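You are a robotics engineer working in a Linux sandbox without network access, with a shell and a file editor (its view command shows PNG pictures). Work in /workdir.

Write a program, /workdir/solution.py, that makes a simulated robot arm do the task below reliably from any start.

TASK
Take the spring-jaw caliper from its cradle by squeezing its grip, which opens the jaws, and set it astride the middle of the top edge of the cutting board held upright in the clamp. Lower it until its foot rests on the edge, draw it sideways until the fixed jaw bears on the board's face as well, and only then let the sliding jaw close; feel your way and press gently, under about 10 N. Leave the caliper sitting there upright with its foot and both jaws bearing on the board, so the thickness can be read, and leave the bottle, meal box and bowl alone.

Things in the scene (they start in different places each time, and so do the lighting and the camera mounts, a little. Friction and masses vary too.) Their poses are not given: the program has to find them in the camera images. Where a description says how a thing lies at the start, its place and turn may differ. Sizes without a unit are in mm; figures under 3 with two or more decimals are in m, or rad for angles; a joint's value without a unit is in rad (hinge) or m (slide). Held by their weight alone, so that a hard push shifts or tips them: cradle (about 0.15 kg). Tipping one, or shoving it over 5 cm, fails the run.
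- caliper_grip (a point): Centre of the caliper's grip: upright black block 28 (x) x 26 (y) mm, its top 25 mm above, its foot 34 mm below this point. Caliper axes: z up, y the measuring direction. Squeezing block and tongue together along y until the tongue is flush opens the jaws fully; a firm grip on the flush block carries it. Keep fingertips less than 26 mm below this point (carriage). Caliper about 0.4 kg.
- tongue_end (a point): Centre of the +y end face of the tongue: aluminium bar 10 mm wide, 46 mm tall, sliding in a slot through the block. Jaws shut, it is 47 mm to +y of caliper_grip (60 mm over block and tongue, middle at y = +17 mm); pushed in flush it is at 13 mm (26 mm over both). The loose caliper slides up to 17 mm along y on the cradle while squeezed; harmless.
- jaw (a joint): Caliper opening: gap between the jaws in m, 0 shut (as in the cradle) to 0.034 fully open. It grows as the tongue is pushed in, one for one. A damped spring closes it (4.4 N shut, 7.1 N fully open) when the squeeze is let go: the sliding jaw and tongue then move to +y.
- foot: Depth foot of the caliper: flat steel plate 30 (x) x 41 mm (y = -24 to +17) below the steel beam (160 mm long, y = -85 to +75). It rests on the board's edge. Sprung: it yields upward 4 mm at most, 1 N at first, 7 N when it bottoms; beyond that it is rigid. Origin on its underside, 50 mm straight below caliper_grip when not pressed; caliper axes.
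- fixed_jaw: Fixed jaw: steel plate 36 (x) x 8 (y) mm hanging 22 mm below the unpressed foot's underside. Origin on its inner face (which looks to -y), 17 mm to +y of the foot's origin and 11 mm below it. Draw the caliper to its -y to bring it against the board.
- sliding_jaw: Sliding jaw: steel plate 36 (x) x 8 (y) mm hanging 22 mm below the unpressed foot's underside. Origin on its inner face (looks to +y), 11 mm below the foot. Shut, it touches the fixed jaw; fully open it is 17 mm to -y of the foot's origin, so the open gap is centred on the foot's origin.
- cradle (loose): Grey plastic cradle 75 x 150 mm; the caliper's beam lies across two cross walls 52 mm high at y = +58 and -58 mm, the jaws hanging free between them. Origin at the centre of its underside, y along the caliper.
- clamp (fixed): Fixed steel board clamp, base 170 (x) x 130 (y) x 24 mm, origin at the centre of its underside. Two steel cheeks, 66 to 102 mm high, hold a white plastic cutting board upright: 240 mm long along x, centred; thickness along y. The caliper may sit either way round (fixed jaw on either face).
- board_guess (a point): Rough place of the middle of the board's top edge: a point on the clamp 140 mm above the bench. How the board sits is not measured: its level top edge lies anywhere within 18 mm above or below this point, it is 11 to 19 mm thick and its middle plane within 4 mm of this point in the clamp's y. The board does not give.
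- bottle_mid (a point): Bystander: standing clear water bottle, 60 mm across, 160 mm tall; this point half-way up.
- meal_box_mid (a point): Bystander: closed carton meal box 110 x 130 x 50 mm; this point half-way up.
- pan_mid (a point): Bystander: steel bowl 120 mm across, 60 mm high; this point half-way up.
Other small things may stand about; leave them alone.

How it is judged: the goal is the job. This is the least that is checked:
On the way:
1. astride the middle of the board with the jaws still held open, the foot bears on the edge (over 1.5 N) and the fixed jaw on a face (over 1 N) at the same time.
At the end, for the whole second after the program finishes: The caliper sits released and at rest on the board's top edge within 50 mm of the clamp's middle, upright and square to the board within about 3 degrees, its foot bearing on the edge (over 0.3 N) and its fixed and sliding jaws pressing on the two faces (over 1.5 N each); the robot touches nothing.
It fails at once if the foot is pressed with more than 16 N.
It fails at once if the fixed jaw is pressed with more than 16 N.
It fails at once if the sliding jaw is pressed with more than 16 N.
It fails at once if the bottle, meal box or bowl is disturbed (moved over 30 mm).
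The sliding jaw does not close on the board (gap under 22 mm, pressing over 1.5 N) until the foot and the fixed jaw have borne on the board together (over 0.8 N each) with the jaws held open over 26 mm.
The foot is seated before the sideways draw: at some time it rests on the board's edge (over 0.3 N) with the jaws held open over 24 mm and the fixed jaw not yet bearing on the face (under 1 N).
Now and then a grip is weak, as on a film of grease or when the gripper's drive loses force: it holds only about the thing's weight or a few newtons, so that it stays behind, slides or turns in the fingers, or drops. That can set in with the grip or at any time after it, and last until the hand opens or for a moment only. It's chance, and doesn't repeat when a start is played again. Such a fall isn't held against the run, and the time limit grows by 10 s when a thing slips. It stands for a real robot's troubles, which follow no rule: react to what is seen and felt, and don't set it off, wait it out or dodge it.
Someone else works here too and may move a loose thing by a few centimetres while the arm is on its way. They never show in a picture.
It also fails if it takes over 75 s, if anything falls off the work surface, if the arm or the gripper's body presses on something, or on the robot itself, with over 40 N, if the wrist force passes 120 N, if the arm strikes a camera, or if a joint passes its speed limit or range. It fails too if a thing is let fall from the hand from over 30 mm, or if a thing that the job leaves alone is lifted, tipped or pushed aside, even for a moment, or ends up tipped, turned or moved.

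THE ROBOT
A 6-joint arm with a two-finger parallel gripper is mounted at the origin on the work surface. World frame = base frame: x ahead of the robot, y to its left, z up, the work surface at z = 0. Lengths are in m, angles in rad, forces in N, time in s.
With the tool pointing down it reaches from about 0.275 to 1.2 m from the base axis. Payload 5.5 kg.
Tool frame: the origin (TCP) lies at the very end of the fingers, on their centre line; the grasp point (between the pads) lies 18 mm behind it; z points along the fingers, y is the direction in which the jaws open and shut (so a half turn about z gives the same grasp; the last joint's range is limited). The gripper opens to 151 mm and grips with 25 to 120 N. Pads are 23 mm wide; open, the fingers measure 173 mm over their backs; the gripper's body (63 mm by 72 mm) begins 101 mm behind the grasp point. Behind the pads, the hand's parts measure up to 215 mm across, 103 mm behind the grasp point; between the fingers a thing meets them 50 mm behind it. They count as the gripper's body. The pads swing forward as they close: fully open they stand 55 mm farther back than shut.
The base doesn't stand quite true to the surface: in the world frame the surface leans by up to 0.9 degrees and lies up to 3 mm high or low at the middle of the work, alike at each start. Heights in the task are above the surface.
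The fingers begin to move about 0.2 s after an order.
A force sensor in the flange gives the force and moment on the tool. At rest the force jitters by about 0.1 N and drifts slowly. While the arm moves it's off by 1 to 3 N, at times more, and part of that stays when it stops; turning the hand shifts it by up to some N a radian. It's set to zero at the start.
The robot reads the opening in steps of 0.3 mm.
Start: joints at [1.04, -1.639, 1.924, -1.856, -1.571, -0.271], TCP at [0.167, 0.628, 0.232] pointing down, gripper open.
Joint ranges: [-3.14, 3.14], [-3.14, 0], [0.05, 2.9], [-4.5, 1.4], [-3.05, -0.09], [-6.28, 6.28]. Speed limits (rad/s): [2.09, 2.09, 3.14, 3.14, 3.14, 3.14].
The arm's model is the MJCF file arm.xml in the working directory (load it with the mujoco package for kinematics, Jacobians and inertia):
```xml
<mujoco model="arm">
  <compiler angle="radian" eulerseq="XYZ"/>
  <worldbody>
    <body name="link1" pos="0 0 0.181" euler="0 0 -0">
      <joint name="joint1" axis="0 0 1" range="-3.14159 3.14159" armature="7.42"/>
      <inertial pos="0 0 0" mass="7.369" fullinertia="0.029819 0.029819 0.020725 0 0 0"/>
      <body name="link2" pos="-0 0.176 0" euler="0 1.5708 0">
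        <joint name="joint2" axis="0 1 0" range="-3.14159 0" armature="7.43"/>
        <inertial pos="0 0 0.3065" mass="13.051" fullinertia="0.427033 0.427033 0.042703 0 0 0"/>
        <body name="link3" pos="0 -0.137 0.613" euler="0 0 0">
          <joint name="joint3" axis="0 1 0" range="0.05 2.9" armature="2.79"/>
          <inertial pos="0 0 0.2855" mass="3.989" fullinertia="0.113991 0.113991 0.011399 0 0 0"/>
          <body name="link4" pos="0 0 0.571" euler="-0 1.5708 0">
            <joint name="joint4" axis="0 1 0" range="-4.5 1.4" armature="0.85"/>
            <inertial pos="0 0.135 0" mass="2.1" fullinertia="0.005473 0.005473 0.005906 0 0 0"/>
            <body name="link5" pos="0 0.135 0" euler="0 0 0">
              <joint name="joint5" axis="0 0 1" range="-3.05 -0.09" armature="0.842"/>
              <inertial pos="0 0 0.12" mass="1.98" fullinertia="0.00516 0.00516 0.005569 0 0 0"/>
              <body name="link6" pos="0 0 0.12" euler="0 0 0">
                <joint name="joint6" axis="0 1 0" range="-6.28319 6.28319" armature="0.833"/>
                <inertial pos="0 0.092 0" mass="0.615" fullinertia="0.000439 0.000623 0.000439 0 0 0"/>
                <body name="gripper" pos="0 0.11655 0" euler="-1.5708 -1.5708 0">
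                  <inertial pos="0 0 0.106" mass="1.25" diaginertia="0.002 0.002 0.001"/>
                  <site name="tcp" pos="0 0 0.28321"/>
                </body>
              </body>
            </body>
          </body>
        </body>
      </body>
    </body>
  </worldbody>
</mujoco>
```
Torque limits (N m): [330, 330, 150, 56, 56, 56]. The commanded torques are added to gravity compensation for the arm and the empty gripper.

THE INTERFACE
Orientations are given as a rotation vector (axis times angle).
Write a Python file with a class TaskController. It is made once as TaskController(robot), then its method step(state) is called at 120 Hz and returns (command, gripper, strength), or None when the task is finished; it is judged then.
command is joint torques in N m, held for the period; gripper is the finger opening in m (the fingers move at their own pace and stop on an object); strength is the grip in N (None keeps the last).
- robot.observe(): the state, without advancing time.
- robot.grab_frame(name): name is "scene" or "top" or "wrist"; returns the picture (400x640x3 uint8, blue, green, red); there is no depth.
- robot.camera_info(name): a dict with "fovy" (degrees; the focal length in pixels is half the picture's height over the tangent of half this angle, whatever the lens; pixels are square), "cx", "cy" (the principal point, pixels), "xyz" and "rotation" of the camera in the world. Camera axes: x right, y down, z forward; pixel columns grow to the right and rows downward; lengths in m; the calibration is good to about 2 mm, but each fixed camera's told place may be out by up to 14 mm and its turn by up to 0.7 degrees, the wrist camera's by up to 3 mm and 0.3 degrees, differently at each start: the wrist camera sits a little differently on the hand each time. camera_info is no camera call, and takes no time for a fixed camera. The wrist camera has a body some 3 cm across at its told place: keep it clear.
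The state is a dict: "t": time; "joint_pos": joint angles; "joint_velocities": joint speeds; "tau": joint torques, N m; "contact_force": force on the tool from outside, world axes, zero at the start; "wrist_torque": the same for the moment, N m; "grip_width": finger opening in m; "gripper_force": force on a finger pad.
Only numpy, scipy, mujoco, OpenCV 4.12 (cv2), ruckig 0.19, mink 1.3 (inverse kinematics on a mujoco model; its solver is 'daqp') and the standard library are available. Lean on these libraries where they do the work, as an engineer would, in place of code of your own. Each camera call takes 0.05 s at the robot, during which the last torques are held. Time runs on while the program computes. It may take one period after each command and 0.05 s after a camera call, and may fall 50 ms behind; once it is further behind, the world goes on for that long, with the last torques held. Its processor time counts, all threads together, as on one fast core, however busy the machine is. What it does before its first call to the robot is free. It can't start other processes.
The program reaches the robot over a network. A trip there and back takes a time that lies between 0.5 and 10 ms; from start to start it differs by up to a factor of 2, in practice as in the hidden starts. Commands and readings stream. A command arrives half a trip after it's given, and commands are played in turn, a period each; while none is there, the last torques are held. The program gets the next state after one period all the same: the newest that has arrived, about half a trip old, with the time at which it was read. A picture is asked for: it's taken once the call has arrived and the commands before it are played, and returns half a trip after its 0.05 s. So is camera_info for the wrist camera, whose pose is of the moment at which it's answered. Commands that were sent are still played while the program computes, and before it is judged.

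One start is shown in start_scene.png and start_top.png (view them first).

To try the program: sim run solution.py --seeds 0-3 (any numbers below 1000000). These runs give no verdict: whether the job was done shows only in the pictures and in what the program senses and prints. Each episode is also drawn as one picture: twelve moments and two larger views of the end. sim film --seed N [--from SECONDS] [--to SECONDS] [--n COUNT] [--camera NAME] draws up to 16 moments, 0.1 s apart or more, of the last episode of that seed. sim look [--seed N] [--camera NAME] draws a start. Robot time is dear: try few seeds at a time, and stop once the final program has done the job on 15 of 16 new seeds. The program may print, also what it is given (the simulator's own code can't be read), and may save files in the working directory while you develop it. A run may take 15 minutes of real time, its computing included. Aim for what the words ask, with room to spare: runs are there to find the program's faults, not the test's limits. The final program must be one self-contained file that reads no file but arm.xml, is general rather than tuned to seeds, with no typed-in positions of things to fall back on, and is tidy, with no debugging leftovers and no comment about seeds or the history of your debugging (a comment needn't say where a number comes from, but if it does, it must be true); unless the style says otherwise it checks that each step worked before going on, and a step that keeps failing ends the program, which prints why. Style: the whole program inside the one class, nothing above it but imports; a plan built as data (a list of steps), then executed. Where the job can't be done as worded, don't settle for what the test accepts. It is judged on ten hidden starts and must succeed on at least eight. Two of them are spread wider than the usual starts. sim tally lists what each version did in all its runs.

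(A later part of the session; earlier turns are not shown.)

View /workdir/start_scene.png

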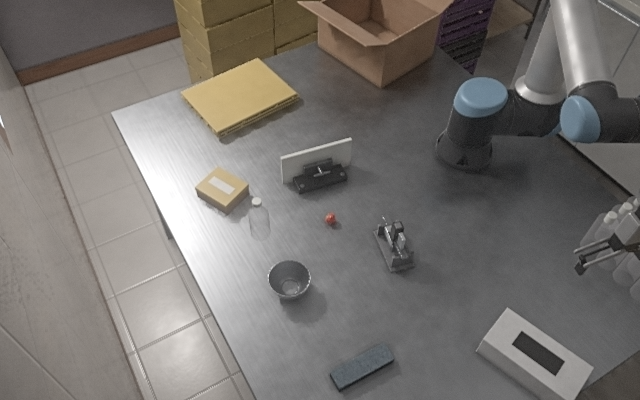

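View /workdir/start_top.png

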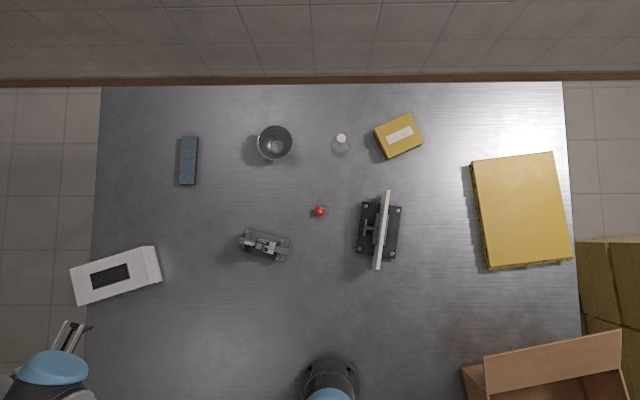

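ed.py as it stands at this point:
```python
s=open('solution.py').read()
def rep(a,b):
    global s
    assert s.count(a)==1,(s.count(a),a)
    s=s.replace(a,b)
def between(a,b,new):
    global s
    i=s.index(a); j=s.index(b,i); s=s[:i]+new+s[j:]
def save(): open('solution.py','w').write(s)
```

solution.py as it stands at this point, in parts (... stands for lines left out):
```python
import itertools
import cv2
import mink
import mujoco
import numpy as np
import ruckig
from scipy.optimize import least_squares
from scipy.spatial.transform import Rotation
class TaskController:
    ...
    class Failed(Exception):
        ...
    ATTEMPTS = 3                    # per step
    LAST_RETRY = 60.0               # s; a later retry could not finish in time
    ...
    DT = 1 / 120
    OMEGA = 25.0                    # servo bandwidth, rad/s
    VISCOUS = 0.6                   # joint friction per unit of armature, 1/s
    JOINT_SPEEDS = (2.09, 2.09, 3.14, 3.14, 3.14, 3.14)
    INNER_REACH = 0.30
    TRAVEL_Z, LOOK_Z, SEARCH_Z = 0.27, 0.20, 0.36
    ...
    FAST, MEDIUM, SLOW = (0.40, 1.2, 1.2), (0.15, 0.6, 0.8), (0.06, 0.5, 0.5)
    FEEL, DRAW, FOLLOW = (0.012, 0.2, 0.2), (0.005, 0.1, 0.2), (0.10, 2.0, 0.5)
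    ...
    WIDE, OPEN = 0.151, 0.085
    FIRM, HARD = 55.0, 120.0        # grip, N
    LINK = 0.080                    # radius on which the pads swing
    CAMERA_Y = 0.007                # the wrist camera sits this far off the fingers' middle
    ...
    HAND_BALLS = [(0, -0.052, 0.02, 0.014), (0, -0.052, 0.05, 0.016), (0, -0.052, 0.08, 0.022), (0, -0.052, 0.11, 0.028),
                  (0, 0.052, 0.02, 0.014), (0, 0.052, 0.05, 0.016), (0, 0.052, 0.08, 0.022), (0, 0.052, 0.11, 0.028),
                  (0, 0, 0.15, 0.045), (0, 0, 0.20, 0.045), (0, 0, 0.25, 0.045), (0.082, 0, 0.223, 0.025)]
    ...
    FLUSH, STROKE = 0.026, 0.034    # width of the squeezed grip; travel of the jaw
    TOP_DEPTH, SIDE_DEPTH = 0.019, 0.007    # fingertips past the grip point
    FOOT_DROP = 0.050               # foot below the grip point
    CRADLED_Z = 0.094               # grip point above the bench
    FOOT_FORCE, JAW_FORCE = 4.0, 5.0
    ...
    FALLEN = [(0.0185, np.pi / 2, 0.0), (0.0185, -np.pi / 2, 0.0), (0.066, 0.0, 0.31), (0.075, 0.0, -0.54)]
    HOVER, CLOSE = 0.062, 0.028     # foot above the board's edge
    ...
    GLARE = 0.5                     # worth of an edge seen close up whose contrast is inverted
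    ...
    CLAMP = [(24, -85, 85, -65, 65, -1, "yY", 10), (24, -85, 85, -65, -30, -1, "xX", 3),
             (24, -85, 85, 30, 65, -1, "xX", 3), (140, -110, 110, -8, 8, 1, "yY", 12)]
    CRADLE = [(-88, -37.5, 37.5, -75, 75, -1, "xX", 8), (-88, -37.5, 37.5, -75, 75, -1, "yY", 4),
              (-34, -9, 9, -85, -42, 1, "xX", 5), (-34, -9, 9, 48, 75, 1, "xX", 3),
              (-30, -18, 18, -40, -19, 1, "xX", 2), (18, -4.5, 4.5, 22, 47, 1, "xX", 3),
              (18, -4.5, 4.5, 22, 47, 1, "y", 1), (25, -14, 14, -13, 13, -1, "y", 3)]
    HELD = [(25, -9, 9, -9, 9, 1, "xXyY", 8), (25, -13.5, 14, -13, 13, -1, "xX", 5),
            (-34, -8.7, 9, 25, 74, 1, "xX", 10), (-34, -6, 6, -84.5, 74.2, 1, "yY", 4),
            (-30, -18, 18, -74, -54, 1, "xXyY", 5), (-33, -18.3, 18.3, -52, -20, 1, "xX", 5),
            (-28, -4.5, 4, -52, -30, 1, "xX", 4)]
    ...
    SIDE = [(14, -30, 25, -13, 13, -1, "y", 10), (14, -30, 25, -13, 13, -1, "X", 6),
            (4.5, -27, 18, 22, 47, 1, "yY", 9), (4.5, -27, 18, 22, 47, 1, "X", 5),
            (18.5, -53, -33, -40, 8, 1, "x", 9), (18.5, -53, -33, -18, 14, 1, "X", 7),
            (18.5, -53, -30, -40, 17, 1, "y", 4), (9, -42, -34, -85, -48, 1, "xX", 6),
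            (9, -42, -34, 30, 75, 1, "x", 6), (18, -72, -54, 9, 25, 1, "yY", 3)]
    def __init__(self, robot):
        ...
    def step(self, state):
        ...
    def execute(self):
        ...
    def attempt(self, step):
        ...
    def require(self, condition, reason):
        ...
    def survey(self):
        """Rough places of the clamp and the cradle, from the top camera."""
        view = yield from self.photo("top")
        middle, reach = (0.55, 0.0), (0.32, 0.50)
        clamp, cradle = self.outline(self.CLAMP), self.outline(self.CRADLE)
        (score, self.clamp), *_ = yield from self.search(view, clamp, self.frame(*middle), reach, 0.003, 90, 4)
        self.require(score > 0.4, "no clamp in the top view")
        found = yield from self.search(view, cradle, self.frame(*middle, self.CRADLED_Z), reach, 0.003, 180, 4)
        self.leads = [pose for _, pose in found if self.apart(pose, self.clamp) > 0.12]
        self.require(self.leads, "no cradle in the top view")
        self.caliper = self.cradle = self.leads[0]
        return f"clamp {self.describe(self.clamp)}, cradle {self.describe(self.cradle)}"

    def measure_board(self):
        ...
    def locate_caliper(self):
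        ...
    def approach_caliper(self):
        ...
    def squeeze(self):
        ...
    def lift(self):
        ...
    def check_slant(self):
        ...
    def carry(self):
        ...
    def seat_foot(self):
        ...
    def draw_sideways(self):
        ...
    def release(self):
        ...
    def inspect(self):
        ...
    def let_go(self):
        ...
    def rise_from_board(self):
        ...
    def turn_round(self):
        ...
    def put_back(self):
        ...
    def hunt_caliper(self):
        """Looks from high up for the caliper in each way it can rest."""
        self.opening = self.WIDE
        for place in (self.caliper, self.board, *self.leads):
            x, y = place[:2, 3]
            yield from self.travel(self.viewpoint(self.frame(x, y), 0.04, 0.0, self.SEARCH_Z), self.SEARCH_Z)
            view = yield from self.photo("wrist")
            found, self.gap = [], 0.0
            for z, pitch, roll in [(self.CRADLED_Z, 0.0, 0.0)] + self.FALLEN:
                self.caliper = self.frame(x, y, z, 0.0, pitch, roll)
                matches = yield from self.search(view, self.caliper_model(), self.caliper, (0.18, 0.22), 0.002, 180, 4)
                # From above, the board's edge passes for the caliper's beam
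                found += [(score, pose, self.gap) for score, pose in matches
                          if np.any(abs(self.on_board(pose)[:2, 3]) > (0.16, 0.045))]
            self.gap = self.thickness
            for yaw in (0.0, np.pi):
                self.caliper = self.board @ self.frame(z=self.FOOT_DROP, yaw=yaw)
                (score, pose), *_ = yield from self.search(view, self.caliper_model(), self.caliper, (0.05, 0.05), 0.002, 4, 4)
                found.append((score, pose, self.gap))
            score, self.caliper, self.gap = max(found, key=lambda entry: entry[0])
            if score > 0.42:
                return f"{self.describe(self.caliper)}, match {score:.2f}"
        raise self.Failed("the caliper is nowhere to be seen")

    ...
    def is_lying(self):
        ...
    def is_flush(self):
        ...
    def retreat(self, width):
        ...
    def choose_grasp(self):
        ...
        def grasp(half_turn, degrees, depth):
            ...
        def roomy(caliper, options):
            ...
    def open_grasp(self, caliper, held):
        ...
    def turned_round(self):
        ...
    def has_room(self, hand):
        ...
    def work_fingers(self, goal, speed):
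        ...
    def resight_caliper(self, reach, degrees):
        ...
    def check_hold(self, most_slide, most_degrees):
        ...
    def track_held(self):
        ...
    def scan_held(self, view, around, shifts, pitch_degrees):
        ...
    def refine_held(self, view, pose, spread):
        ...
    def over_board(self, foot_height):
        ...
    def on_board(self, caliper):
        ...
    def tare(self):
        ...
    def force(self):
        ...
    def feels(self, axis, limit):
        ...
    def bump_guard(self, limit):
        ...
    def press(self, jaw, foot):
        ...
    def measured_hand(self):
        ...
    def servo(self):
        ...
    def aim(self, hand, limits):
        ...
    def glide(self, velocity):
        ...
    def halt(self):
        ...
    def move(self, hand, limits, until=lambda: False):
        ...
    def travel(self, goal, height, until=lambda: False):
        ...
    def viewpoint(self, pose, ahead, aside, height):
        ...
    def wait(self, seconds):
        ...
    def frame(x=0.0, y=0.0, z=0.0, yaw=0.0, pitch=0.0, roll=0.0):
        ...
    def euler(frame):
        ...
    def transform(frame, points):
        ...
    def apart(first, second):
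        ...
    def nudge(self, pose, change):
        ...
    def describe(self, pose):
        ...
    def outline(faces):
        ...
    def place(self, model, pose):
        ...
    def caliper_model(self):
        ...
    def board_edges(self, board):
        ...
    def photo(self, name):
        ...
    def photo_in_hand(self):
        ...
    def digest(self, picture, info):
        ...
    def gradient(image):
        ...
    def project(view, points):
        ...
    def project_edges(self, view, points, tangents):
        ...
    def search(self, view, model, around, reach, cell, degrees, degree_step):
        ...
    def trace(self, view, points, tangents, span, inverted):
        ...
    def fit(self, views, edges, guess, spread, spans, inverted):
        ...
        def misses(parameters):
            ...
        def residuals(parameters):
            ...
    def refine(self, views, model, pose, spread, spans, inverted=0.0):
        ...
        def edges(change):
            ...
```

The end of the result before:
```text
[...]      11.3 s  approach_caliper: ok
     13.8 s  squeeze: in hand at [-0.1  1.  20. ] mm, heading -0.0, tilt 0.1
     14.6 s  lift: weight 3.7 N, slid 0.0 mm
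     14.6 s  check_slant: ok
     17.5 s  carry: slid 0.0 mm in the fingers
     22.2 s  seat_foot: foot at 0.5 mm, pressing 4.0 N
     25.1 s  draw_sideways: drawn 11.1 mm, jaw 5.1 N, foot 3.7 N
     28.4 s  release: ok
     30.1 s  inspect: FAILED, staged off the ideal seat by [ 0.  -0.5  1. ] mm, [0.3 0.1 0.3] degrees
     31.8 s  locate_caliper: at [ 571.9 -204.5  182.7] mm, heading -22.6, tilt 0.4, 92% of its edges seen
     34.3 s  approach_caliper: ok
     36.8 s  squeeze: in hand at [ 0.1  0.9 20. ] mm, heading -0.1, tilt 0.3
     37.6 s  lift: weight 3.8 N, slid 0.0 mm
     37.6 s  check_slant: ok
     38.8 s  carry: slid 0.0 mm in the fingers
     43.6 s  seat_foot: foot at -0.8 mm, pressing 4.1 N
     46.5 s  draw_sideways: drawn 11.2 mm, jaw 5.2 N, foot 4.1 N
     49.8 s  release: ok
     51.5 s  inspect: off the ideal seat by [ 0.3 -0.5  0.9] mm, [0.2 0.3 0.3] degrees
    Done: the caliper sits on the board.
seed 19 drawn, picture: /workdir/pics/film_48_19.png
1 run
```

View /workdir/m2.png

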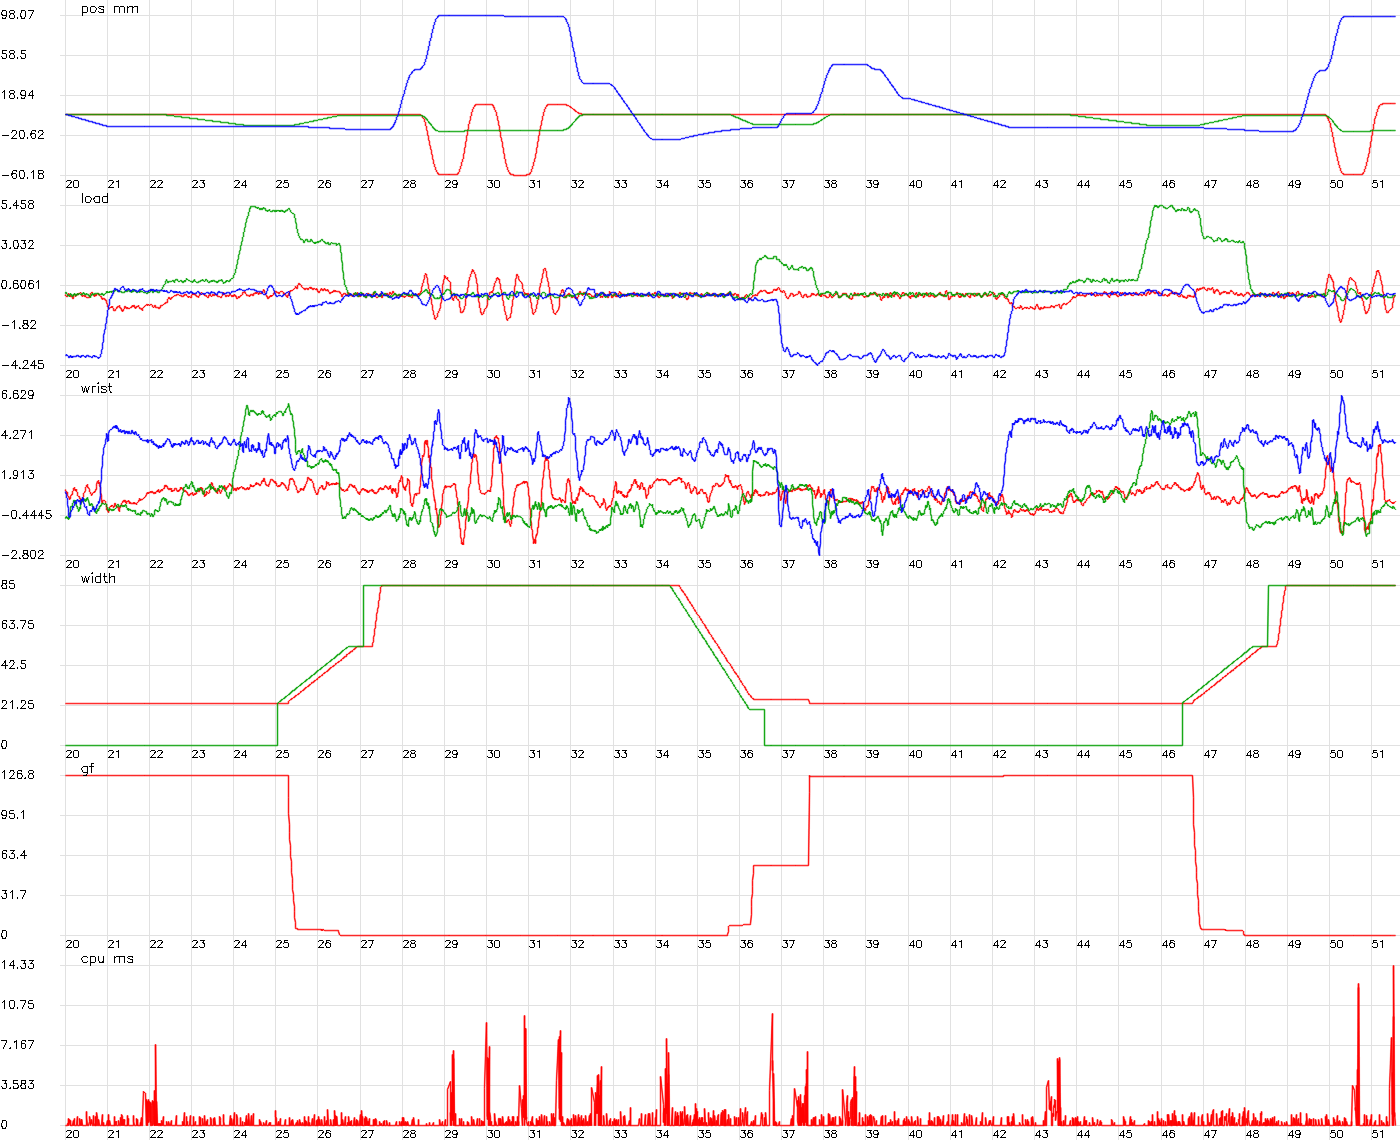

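```bash
cd /workdir; python - <<'E'
from ed import *
rep("        middle, reach = (0.55, 0.0), (0.32, 0.50)\n","        middle, reach = (0.55, 0.0), (0.32, 0.50)   # the part of the bench that is searched\n")
rep('''                (score, pose), *_ = yield from self.search(view, self.caliper_model(), self.caliper, (0.05, 0.05), 0.002, 4, 4)
                found.append((score, pose, self.gap))''','''                matches = yield from self.search(view, self.caliper_model(), self.caliper, (0.05, 0.05), 0.002, 4, 4)
                found.append((*matches[0], self.gap))''')
save()
E
sim run solution.py --seeds 100-107 | tee f1.txt | grep -v -e survey -e ': ok' -e printed
```

```text
seed 100: ran (30.79 s)
  peaks (forces smoothed over 0.04 s; joint_speed as a share of its limit): {'wrist_N': 6.45, 'joint_speed': 0.55}
      4.9 s  measure_board: at [544.1 213.2 132.2] mm, heading -23.6, tilt 0.0, 15.4 mm thick, 99% of its edges seen
      8.4 s  locate_caliper: at [ 435.5 -109.1   92.2] mm, heading 6.6, tilt 0.3, 90% of its edges seen
     13.6 s  squeeze: in hand at [ 0.2 -0.2 20.1] mm, heading -0.1, tilt 0.1
     14.4 s  lift: weight 3.8 N, slid 0.0 mm
     17.0 s  carry: slid 0.0 mm in the fingers
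     21.7 s  seat_foot: foot at -0.0 mm, pressing 3.9 N
     24.6 s  draw_sideways: drawn 10.9 mm, jaw 5.2 N, foot 3.9 N
     29.5 s  inspect: off the ideal seat by [-0.   0.1  1.8] mm, [0.  0.3 1.1] degrees
    Done: the caliper sits on the board.
seed 101: ran (31.97 s)
  peaks (forces smoothed over 0.04 s; joint_speed as a share of its limit): {'wrist_N': 6.96, 'joint_speed': 0.54}
      5.4 s  measure_board: at [ 538.3 -193.6  142.4] mm, heading 5.0, tilt 0.0, 10.8 mm thick, 98% of its edges seen
      8.7 s  locate_caliper: at [542.8 188.6  95.9] mm, heading 11.7, tilt 0.5, 91% of its edges seen
     13.8 s  squeeze: in hand at [ 0.1 -0.9 20. ] mm, heading -0.0, tilt 0.1
     14.6 s  lift: weight 4.0 N, slid 0.0 mm
     17.4 s  carry: slid 0.0 mm in the fingers
     22.1 s  seat_foot: foot at 0.7 mm, pressing 4.1 N
     25.5 s  draw_sideways: drawn 13.4 mm, jaw 5.1 N, foot 4.1 N
     30.7 s  inspect: off the ideal seat by [-0.4  0.4  2. ] mm, [-0.1  0.3  1.3] degrees
    Done: the caliper sits on the board.
seed 102: ran (31.09 s)
  peaks (forces smoothed over 0.04 s; joint_speed as a share of its limit): {'wrist_N': 7.34, 'joint_speed': 0.52}
      4.7 s  measure_board: at [420.1 111.7 131.5] mm, heading -10.3, tilt 0.0, 15.2 mm thick, 98% of its edges seen
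      8.2 s  locate_caliper: at [ 426.7 -242.6   87.6] mm, heading 7.0, tilt 0.4, 79% of its edges seen
     13.4 s  squeeze: in hand at [ 0.2 -0.2 20.1] mm, heading -0.1, tilt 0.3
     14.2 s  lift: weight 4.5 N, slid 0.0 mm
     17.0 s  carry: slid 0.0 mm in the fingers
     21.9 s  seat_foot: foot at -1.1 mm, pressing 4.0 N
     24.8 s  draw_sideways: drawn 10.9 mm, jaw 5.1 N, foot 3.9 N
     29.8 s  inspect: off the ideal seat by [ 0.2 -0.1  0.5] mm, [-0.  -0.1  0.6] degrees
    Done: the caliper sits on the board.
seed 103: ran (31.22 s)
  peaks (forces smoothed over 0.04 s; joint_speed as a share of its limit): {'wrist_N': 6.69, 'joint_speed': 0.53}
      5.7 s  measure_board: at [ 581.2 -277.7  143. ] mm, heading 18.4, tilt 0.0, 18.5 mm thick, 93% of its edges seen
      9.1 s  locate_caliper: at [519.3 106.6  94.1] mm, heading -17.7, tilt 0.5, 74% of its edges seen
     14.2 s  squeeze: in hand at [ 0.  -2.1 20.1] mm, heading 0.1, tilt 0.1
     15.0 s  lift: weight 4.0 N, slid 0.0 mm
     17.8 s  carry: slid 0.0 mm in the fingers
     22.5 s  seat_foot: foot at 0.3 mm, pressing 4.0 N
     25.2 s  draw_sideways: drawn 9.9 mm, jaw 5.0 N, foot 3.9 N
     29.9 s  inspect: off the ideal seat by [-0.3 -0.5  1.2] mm, [0.4 0.  0.2] degrees
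    Done: the caliper sits on the board.
seed 104: ran (30.17 s)
  peaks (forces smoothed over 0.04 s; joint_speed as a share of its limit): {'wrist_N': 7.14, 'joint_speed': 0.52}
      4.8 s  measure_board: at [445.5  98.  141.1] mm, heading -19.2, tilt 0.0, 17.5 mm thick, 100% of its edges seen
      8.1 s  locate_caliper: at [ 482.6 -170.2   91.5] mm, heading 12.0, tilt 0.4, 93% of its edges seen
     13.2 s  squeeze: in hand at [ 0.   0.1 20. ] mm, heading 0.0, tilt 0.2
     14.0 s  lift: weight 4.3 N, slid 0.0 mm
     16.6 s  carry: slid 0.0 mm in the fingers
     21.4 s  seat_foot: foot at -0.6 mm, pressing 4.0 N
     24.0 s  draw_sideways: drawn 9.8 mm, jaw 5.1 N, foot 4.0 N
     28.9 s  inspect: off the ideal seat by [ 0.3 -0.3  1.9] mm, [0.  0.1 0.1] degrees
    Done: the caliper sits on the board.
seed 105: ran (31.23 s)
  peaks (forces smoothed over 0.04 s; joint_speed as a share of its limit): {'wrist_N': 7.05, 'joint_speed': 0.49}
      4.6 s  measure_board: at [560.3 157.4 148.4] mm, heading 0.7, tilt 0.0, 13.0 mm thick, 100% of its edges seen
      8.1 s  locate_caliper: at [ 532.1 -187.2   91.5] mm, heading -0.8, tilt 0.7, 80% of its edges seen
     13.1 s  squeeze: in hand at [ 0.4 -3.  20.1] mm, heading 0.0, tilt 0.8
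     13.9 s  lift: weight 4.2 N, slid 0.0 mm
     16.8 s  carry: slid 0.0 mm in the fingers
     21.6 s  seat_foot: foot at -0.2 mm, pressing 4.0 N
     24.9 s  draw_sideways: drawn 12.6 mm, jaw 5.1 N, foot 4.0 N
     29.9 s  inspect: off the ideal seat by [-0.4 -0.2  1. ] mm, [-0.1 -0.3  0.7] degrees
    Done: the caliper sits on the board.
seed 106: ran (49.14 s)
  peaks (forces smoothed over 0.04 s; joint_speed as a share of its limit): {'wrist_N': 10.58, 'joint_speed': 0.51}
      5.4 s  measure_board: FAILED, the board's top edge is not clear
      7.8 s  measure_board: at [ 596.4 -159.9  121.2] mm, heading -1.9, tilt 0.0, 12.1 mm thick, 97% of its edges seen
     10.8 s  locate_caliper: at [648.3 101.6  95. ] mm, heading -21.3, tilt 0.7, 86% of its edges seen
     15.9 s  squeeze: in hand at [ 0.1 -0.5 20. ] mm, heading 0.1, tilt 0.1
     16.7 s  lift: FAILED, it slid 15 mm in the fingers
     23.2 s  hunt_caliper: at [648.1 101.4  94. ] mm, heading -20.0, tilt 0.0, match 0.65
     26.0 s  locate_caliper: at [647.5 100.8  94. ] mm, heading -21.5, tilt 0.8, 90% of its edges seen
     31.2 s  squeeze: in hand at [ 0.1 -0.6 20.1] mm, heading 0.2, tilt 0.2
     32.0 s  lift: weight 4.5 N, slid 0.0 mm
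     34.4 s  carry: slid 0.0 mm in the fingers
     39.2 s  seat_foot: foot at -0.4 mm, pressing 4.1 N
     42.7 s  draw_sideways: drawn 13.5 mm, jaw 5.1 N, foot 4.1 N
     47.8 s  inspect: off the ideal seat by [ 0.2 -0.6  2.2] mm, [0.2 0.1 0.6] degrees
    Done: the caliper sits on the board.
seed 107: ran (35.46 s)
  peaks (forces smoothed over 0.04 s; joint_speed as a share of its limit): {'wrist_N': 6.79, 'joint_speed': 0.52}
      4.8 s  measure_board: FAILED, the board's top edge is not clear
      7.1 s  measure_board: FAILED, the board's top edge is not clear
      9.5 s  measure_board: at [447.2 102.1 127.2] mm, heading 12.4, tilt 0.0, 11.5 mm thick, 100% of its edges seen
     12.8 s  locate_caliper: at [ 528.1 -100.7   90.9] mm, heading 34.6, tilt 1.3, 84% of its edges seen
     17.9 s  squeeze: in hand at [ 0.1 -1.  20.1] mm, heading 0.1, tilt 0.2
     18.8 s  lift: weight 4.1 N, slid 0.0 mm
     21.1 s  carry: slid 0.0 mm in the fingers
     25.8 s  seat_foot: foot at 0.8 mm, pressing 4.0 N
     29.1 s  draw_sideways: drawn 12.7 mm, jaw 5.1 N, foot 4.2 N
     34.1 s  inspect: off the ideal seat by [-0.5 -0.3  1.2] mm, [0.4 0.2 0.6] degrees
    Done: the caliper sits on the board.
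seed 100 drawn, picture: /workdir/pics/film_56_100.png
seed 101 drawn, picture: /workdir/pics/film_56_101.png
seed 102 drawn, picture: /workdir/pics/film_56_102.png
seed 103 drawn, picture: /workdir/pics/film_56_103.png
seed 104 drawn, picture: /workdir/pics/film_56_104.png
seed 105 drawn, picture: /workdir/pics/film_56_105.png
seed 106 drawn, picture: /workdir/pics/film_56_106.png
seed 107 drawn, picture: /workdir/pics/film_56_107.png
8 run
```

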